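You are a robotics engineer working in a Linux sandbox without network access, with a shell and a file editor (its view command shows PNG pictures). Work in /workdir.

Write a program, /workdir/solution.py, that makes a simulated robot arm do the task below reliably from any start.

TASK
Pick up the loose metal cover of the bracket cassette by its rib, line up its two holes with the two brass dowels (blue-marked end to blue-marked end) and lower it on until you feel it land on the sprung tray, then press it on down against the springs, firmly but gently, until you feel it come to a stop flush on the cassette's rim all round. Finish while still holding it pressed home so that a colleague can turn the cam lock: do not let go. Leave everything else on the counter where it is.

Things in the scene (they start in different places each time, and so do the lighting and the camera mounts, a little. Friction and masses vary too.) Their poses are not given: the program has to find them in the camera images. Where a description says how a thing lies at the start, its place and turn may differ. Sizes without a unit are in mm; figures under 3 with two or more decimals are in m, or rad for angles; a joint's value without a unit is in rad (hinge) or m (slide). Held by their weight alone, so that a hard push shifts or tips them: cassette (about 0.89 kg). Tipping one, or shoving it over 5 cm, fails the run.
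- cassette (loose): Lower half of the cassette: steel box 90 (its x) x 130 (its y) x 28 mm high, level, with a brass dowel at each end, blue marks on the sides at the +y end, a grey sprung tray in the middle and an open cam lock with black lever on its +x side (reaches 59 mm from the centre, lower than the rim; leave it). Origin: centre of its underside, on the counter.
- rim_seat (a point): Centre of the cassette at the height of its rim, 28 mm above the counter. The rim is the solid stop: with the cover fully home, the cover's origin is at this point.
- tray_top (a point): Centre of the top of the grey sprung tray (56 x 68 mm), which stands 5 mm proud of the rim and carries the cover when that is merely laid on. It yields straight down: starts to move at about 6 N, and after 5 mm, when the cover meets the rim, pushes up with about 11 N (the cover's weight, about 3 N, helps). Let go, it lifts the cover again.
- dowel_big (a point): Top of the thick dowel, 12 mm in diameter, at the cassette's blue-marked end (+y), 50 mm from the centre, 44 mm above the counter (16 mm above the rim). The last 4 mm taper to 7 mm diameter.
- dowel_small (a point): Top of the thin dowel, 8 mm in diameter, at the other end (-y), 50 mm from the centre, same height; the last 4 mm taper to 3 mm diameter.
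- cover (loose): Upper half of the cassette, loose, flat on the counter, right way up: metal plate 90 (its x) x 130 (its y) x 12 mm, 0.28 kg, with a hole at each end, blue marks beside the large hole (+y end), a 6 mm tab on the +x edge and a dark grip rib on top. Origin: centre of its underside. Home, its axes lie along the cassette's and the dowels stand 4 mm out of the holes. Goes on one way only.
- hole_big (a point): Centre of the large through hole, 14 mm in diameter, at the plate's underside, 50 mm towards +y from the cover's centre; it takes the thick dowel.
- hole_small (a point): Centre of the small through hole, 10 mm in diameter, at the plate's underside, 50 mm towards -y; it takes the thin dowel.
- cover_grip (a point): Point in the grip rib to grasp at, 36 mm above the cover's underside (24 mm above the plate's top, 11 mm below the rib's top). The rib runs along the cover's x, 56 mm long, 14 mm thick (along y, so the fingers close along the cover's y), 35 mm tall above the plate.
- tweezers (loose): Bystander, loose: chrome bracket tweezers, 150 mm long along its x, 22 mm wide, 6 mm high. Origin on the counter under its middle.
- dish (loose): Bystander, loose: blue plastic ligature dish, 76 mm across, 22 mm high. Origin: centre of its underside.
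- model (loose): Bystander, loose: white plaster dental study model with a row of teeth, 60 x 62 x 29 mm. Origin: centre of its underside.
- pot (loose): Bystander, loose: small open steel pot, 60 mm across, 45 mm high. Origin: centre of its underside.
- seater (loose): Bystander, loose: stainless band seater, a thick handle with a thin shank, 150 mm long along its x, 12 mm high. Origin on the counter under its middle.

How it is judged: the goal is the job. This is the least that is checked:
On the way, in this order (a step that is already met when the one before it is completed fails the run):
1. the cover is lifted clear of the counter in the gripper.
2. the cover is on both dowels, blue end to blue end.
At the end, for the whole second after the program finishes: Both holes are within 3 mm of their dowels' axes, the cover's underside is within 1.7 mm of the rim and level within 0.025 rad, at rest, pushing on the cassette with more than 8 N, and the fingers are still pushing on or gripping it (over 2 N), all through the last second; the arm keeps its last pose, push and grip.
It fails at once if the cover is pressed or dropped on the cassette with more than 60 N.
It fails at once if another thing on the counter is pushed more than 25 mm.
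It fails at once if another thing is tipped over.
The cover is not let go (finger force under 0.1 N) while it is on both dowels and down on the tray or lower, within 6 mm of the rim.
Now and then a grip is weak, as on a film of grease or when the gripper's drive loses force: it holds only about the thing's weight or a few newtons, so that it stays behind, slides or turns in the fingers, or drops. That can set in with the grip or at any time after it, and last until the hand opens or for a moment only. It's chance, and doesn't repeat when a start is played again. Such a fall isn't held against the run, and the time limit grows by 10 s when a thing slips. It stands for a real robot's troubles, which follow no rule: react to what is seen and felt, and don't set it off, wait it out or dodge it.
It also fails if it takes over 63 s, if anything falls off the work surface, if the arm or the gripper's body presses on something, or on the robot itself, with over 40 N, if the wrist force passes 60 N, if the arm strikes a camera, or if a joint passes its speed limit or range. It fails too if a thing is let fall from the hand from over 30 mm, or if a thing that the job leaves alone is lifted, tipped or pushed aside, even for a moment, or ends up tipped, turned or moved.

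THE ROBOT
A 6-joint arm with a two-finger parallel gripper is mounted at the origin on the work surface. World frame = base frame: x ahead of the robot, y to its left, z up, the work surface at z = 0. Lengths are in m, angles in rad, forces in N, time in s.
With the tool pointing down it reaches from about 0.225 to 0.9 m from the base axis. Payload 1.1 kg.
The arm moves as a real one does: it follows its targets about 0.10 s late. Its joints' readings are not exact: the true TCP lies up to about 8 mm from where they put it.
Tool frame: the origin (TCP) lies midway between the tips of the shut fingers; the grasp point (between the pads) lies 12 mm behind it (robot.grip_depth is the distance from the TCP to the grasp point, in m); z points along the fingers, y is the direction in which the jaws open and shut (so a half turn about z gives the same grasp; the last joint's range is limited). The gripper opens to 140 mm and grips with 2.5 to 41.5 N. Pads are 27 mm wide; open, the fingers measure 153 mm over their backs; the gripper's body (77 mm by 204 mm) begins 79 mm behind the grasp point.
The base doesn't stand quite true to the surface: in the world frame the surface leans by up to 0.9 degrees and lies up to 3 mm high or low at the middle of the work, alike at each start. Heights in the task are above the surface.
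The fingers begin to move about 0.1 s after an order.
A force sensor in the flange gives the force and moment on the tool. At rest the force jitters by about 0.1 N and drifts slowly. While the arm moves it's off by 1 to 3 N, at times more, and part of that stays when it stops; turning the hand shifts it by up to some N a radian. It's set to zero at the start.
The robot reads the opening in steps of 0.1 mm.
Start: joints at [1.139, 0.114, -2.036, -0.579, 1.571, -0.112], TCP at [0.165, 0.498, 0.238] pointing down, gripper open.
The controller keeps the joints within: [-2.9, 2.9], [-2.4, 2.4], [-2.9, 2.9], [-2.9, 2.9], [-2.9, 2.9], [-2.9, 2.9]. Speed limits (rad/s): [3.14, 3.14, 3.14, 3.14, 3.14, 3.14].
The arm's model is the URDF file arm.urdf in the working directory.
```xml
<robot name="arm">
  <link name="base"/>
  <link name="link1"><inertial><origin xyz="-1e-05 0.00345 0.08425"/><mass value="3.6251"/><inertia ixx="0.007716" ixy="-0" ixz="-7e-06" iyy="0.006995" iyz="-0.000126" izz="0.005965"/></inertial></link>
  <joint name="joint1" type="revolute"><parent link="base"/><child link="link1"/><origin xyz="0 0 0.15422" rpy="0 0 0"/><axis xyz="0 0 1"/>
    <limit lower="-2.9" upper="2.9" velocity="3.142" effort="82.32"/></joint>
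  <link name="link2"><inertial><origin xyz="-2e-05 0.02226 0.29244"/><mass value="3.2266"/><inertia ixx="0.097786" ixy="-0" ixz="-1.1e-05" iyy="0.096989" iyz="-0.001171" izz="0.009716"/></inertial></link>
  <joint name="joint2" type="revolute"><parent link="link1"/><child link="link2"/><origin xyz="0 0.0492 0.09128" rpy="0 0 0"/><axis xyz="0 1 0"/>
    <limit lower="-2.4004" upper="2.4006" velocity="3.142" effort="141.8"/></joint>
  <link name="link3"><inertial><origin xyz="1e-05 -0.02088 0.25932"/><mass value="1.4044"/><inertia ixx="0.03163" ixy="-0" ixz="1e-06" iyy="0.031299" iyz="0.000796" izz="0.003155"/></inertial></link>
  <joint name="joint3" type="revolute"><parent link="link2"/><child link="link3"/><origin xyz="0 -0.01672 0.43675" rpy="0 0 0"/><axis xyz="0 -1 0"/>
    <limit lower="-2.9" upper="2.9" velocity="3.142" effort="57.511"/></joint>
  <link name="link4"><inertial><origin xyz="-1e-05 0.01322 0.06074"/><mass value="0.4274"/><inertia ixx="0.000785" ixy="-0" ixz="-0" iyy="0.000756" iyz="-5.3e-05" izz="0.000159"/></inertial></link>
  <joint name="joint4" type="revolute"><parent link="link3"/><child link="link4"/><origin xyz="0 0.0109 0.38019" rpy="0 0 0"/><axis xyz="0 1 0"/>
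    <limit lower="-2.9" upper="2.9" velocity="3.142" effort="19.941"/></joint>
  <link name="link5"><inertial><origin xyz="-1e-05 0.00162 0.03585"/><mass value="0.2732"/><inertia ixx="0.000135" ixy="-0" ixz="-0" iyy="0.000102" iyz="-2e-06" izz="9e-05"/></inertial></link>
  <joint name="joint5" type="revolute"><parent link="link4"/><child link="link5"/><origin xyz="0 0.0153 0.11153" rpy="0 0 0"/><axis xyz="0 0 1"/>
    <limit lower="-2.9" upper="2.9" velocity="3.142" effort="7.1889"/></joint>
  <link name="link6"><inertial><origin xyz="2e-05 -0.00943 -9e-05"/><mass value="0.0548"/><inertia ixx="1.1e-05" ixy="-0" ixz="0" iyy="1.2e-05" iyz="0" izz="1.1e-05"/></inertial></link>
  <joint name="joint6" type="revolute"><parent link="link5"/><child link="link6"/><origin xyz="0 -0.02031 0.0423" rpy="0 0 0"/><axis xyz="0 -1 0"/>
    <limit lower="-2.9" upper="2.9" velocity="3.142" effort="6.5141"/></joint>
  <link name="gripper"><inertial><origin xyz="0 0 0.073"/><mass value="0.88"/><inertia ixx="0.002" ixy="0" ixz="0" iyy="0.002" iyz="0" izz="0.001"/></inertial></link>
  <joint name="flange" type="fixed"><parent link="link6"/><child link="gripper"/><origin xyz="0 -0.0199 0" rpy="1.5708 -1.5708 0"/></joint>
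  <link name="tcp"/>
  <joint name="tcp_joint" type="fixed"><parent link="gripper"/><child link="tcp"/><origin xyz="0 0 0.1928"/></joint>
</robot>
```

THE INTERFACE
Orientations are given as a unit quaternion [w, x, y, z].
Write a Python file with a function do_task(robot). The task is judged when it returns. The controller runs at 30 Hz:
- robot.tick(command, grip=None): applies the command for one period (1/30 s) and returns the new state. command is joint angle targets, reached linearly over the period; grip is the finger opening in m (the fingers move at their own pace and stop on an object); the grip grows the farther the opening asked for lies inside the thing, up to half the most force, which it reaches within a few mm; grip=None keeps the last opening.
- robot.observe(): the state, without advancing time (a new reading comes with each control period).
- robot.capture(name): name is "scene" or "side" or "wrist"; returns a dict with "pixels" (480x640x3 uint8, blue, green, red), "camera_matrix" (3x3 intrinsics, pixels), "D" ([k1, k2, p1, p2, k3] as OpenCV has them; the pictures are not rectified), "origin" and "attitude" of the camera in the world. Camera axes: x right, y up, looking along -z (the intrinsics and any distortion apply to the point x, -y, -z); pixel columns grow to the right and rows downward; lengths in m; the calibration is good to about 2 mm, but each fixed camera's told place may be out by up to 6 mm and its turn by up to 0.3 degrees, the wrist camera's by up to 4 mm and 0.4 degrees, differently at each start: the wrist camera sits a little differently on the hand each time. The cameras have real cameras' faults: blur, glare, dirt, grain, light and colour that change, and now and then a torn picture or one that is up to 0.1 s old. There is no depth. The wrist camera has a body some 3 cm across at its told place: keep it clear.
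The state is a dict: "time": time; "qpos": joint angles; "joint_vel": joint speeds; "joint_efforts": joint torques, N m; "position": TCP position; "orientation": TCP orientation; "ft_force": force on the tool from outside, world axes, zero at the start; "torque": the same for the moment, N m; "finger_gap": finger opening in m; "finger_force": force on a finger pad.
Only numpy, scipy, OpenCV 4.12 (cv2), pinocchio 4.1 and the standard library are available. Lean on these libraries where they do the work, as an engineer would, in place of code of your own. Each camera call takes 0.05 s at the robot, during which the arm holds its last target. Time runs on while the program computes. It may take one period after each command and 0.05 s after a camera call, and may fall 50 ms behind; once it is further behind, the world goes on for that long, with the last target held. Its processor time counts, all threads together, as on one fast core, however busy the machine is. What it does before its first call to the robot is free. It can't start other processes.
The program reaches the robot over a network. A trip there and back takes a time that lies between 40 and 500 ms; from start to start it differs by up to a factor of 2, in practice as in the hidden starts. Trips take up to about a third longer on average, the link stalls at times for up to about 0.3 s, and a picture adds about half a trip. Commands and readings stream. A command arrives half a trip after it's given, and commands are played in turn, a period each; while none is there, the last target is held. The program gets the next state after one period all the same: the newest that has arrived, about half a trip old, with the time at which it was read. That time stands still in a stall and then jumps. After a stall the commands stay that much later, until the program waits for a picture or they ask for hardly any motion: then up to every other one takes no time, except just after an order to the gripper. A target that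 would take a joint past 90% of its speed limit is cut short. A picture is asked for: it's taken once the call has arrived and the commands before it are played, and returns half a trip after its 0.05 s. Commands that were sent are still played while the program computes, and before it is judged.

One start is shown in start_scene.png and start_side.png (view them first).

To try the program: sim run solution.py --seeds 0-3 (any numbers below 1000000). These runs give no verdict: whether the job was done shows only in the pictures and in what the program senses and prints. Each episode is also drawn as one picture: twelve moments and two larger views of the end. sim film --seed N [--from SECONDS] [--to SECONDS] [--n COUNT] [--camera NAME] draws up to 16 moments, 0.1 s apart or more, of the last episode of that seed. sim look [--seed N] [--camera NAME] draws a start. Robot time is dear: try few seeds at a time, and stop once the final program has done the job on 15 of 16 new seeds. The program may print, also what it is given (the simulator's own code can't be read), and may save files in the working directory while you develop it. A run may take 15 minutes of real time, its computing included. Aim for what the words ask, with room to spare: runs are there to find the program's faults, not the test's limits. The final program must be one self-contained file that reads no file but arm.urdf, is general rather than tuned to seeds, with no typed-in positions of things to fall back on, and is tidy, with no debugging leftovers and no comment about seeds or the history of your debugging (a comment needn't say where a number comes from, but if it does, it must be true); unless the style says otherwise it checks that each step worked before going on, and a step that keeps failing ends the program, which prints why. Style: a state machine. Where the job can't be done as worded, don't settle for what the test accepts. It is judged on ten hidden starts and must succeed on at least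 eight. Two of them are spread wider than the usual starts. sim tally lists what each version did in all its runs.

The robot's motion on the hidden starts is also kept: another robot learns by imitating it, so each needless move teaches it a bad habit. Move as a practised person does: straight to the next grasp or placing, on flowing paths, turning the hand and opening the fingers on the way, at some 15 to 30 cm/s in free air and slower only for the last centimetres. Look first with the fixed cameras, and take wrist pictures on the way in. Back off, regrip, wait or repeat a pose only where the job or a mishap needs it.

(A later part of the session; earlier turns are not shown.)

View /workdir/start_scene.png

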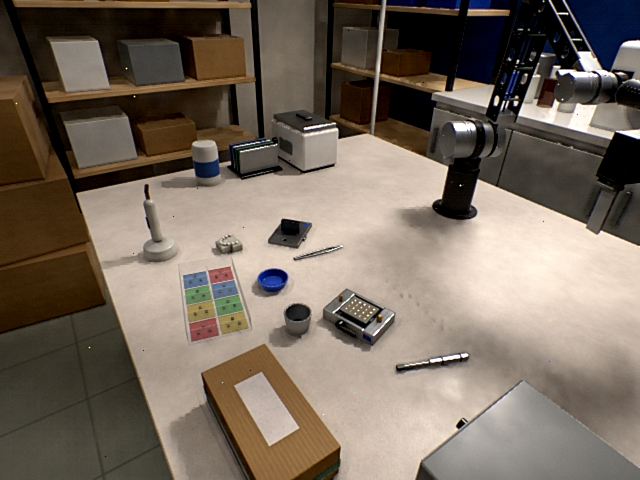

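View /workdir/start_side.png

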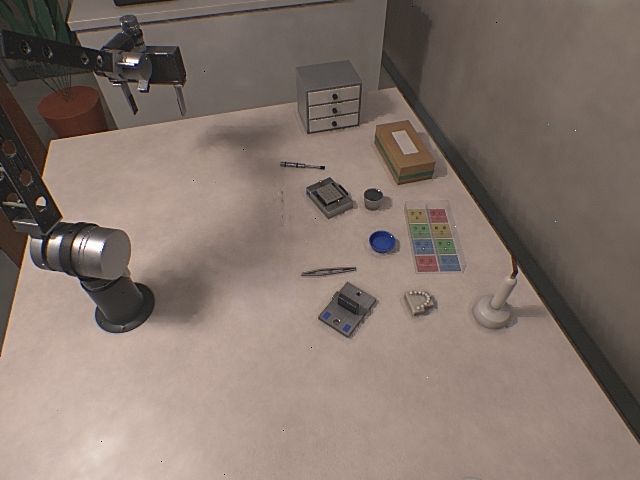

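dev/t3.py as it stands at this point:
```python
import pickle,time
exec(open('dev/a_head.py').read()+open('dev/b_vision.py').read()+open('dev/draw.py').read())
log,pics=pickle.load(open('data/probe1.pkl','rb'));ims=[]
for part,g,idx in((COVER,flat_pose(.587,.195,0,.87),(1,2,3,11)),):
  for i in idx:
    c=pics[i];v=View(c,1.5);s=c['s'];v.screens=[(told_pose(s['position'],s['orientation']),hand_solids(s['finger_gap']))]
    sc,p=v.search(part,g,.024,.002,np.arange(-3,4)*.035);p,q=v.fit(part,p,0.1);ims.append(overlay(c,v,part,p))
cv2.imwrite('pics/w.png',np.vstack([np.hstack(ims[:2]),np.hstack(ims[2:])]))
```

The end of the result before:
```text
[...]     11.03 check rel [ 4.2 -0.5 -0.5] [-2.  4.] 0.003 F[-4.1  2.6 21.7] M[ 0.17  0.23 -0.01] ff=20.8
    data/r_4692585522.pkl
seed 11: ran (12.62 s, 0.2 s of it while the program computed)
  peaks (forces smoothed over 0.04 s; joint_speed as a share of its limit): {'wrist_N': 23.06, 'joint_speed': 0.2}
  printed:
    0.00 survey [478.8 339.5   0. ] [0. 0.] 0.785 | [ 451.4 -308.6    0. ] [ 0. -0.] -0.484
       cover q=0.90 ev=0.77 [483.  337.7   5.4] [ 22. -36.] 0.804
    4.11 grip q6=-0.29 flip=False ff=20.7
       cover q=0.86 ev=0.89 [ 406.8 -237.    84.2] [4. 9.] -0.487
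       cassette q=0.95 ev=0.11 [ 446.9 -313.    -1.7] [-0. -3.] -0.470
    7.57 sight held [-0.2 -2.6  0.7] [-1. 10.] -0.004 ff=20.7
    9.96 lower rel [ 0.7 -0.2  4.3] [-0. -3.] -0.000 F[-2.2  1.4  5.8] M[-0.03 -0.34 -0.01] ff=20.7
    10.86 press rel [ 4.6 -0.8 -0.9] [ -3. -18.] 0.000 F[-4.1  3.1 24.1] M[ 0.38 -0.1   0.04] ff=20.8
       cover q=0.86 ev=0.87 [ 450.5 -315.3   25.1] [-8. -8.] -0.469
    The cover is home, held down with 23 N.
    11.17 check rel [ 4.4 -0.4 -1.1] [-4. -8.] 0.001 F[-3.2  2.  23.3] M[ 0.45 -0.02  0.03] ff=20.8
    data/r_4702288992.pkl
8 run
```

```bash
cd /workdir; export OMP_NUM_THREADS=1 OPENBLAS_NUM_THREADS=1; cat > dev/t5.py <<'E'
import pickle,time
exec(open('solution.py').read()+open('dev/draw.py').read())
ims=[];F=Finder(COVER)
for n in '4687624621 4677031800 4675846237 4675733778'.split():
    log,pics=pickle.load(open(f'data/r_{n}.pkl','rb'));g=F.find([View(c,.8) for c in pics[:2]])[0][1]
    c=pics[2];v=View(c,1.5);s=c['s'];v.screens=[(told_pose(s['position'],s['orientation']),hand_solids(s['finger_gap']))]
    q,p=v.locate(COVER,[g],.024,SEARCH_TURNS,(.05,.05));print(q,p.translation);ims.append(overlay(c,v,COVER,p,5,180))
cv2.imwrite('pics/w.png',np.vstack([np.hstack(ims[:2]),np.hstack(ims[2:])]))
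E
python dev/t5.py
```

View /workdir/pics/w.png

```text
0.6713852376137512 [0.59931442 0.24963913 0.00962421]
0.8237663645518633 [ 0.63234114 -0.16979703  0.0093738 ]
0.812366737739872 [0.55762304 0.30706677 0.01133356]
0.8360655737704921 [ 0.49786825 -0.05970169  0.01015808]
```

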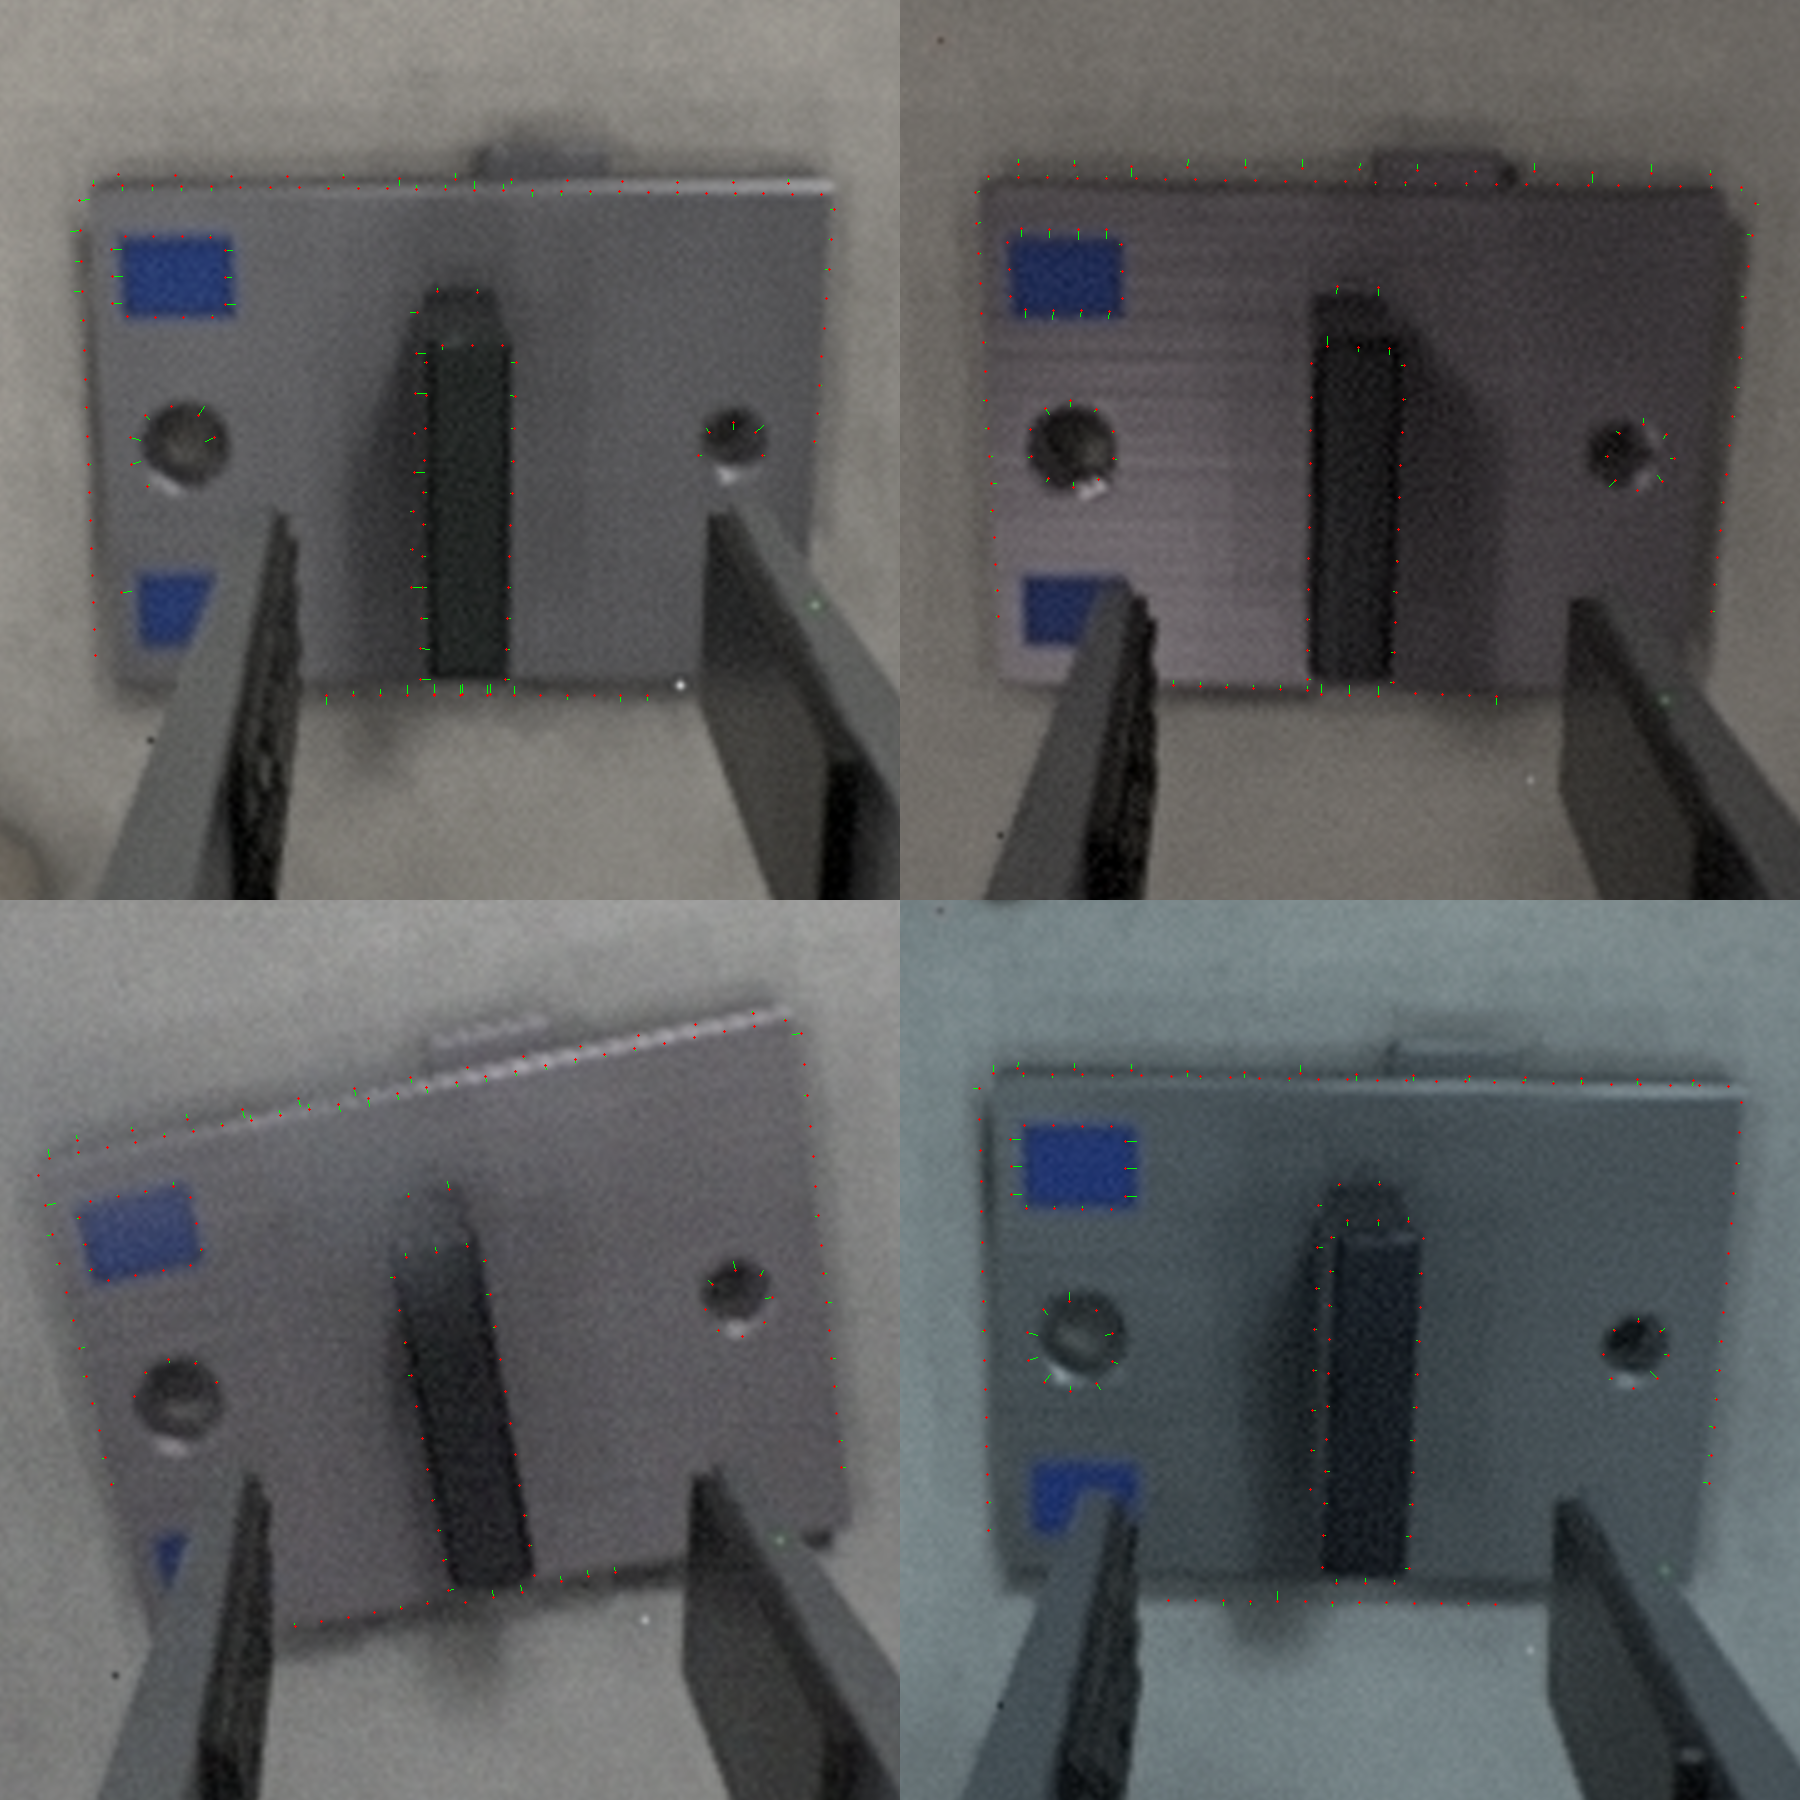

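```bash
cd /workdir; export OMP_NUM_THREADS=1 OPENBLAS_NUM_THREADS=1; cat > dev/t6.py <<'E'
import pickle,time
exec(open('solution.py').read()+open('dev/draw.py').read())
np.set_printoptions(suppress=True,linewidth=200)
F=Finder(COVER)
runs={'4577976042':8.1,'4578796195':3.6,'4578097551':6.6,'4579083984':2.6,'4687624621':4.5,'4677031800':.6,'4675846237':11.4,'4675733778':2.6,'4691590342':9.9,'4691364463':2.2,'4692585522':3.8,'4702288992':6.1}
D=[]
def mk(c):
    v=View(c,1.5);s=c['s'];T=told_pose(s['position'],s['orientation']);v.screens=[(T,hand_solids(s['finger_gap']))];return v,T
for n,z in runs.items():
    log,pics=pickle.load(open(f'data/r_{n}.pkl','rb'));g=F.find([View(c,.8) for c in pics[:2]])[0][1]
    D.append((mk(pics[2])[0],g,z,mk([p for p in pics if p['tag']=='sight'][0]),n))
def part(wo,wm,wh,wr,rb=7.8,rs=5.8):
    return Part('c',12,rectangle(0,0,12,90,130,5,weight=wo)+rectangle(0,0,0,90,130,10,weight=.3*wo)+rectangle(0,0,46.5,55.2,13.8,5,weight=wr)+rectangle(0,0,12,56,14,7,weight=.3*wr)+rectangle(30,50,12.2,13.5,19.5,4.5,BLUE,wm)+rectangle(-30,50,12.2,13.5,19.5,4.5,BLUE,wm)+circle(0,50,12,rb,14,weight=wh)+circle(0,-50,12,rs,12,weight=wh),COVER.solids/MM,COVER.blue/MM)
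for w,td in(((1,1,.3,.3),.05),((1,1,.3,.3),.01),((.3,1.5,1,.5),.01),((.3,1.5,1,.5,7.5,5.5),.01),((.1,1.5,1,.5),.01),((.1,1.5,1,.5,7.5,5.5),.01),((.15,2,.5,1,7.5,5.5),.01),((.3,2,1,1,7.5,5.5),.005)):
    P=part(*w);R=[];H=[]
    for v,g,z,(v2,T),n in D:
        q,p=v.locate(P,[g],.024,SEARCH_TURNS,(td,td));R.append((q,p.translation[2]*1e3-z))
        G=pin.SE3(POINT_DOWN,UP*.0245)
        if n=='4691590342':G=HALF_TURN*G
        q,p=v2.locate(P,[T*G.inverse()],.01,[0],(.004,.1));p=G*T.inverse()*p;H.append((q,*p.translation*1e3,pin.log3(p.rotation)[1]*1e3,heading(p)*1e3))
    R=np.array(R);H=np.array(H);print(w,td,'\n dz',R[:,1].round(1),'q',R[:,0].min().round(2),R[:,0].mean().round(2))
    if td==.05:H0=H
    print(' held q',H[:,0].min().round(2),'diff mean',(H-H0).mean(0).round(2),'max',np.abs(H-H0).max(0).round(2))
E
python dev/t6.py
```

```text
(1, 1, 0.3, 0.3) 0.05 
 dz [ 0.1  0.3 -0.1  0.7  5.1  8.7 -0.1  7.5 -1.2 -0.3  0.3 -0.8] q 0.68 0.86
 held q 0.63 diff mean [0. 0. 0. 0. 0. 0.] max [0. 0. 0. 0. 0. 0.]
(1, 1, 0.3, 0.3) 0.01 
 dz [-0.3  0.2 -0.2 -0.4 -1.  -0.2 -0.3  6.7 -1.3 -0.4  0.3 -1.9] q 0.71 0.83
 held q 0.63 diff mean [0. 0. 0. 0. 0. 0.] max [0. 0. 0. 0. 0. 0.]
(0.3, 1.5, 1, 0.5) 0.01 
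 dz [ 0.1  0.9 -0.6  0.1 -0.6 -1.1 -0.9 -0.3 -1.  -1.1  1.1 -0.8] q 0.84 0.91
 held q 0.79 diff mean [ 0.   -0.11  0.15 -0.49  9.91  1.57] max [ 0.16  1.89  0.92  4.34 46.42  7.68]
(0.3, 1.5, 1, 0.5, 7.5, 5.5) 0.01 
 dz [ 0.1  0.6 -0.4 -0.3 -0.5 -0.8 -0.7 -0.1 -1.1 -0.7  1.  -0.5] q 0.84 0.92
 held q 0.76 diff mean [ 0.02 -0.03  0.1  -0.25  7.17  1.55] max [ 0.13  1.32  0.64  2.97 27.19  8.24]
(0.1, 1.5, 1, 0.5) 0.01 
 dz [ 0.   1.1 -0.7  0.2 -0.5 -1.1 -1.2 -0.6 -0.9 -1.5  1.6 -0.6] q 0.87 0.92
 held q 0.84 diff mean [ 0.03 -0.06  0.16 -0.48 10.11  1.65] max [ 0.21  0.51  0.29  1.23 28.81  7.11]
(0.1, 1.5, 1, 0.5, 7.5, 5.5) 0.01 
 dz [-0.1  0.7 -0.5 -0.1 -0.5 -0.7 -1.  -0.2 -0.8 -0.9  1.1 -0.3] q 0.87 0.94
 held q 0.81 diff mean [ 0.04 -0.08  0.13 -0.35 10.21  1.74] max [ 0.18  1.12  0.51  2.21 26.07  8.27]
(0.15, 2, 0.5, 1, 7.5, 5.5) 0.01 
 dz [ 0.6  1.4  0.7  0.4 -0.4 -0.8 -1.   0.2 -0.7 -1.5  2.3 -0.1] q 0.89 0.93
 held q 0.87 diff mean [ 0.07  0.02  0.06 -0.03  6.65  0.41] max [ 0.24  0.45  0.21  0.87 26.97  9.13]
(0.3, 2, 1, 1, 7.5, 5.5) 0.005 
 dz [ 0.2  1.2 -0.1  0.1 -0.5 -0.9 -0.9  0.  -0.9 -1.8  1.5 -0.6] q 0.85 0.91
 held q 0.78 diff mean [ 0.03 -0.05  0.11 -0.29  9.57  1.65] max [ 0.15  1.08  0.53  2.29 20.13  8.59]
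```

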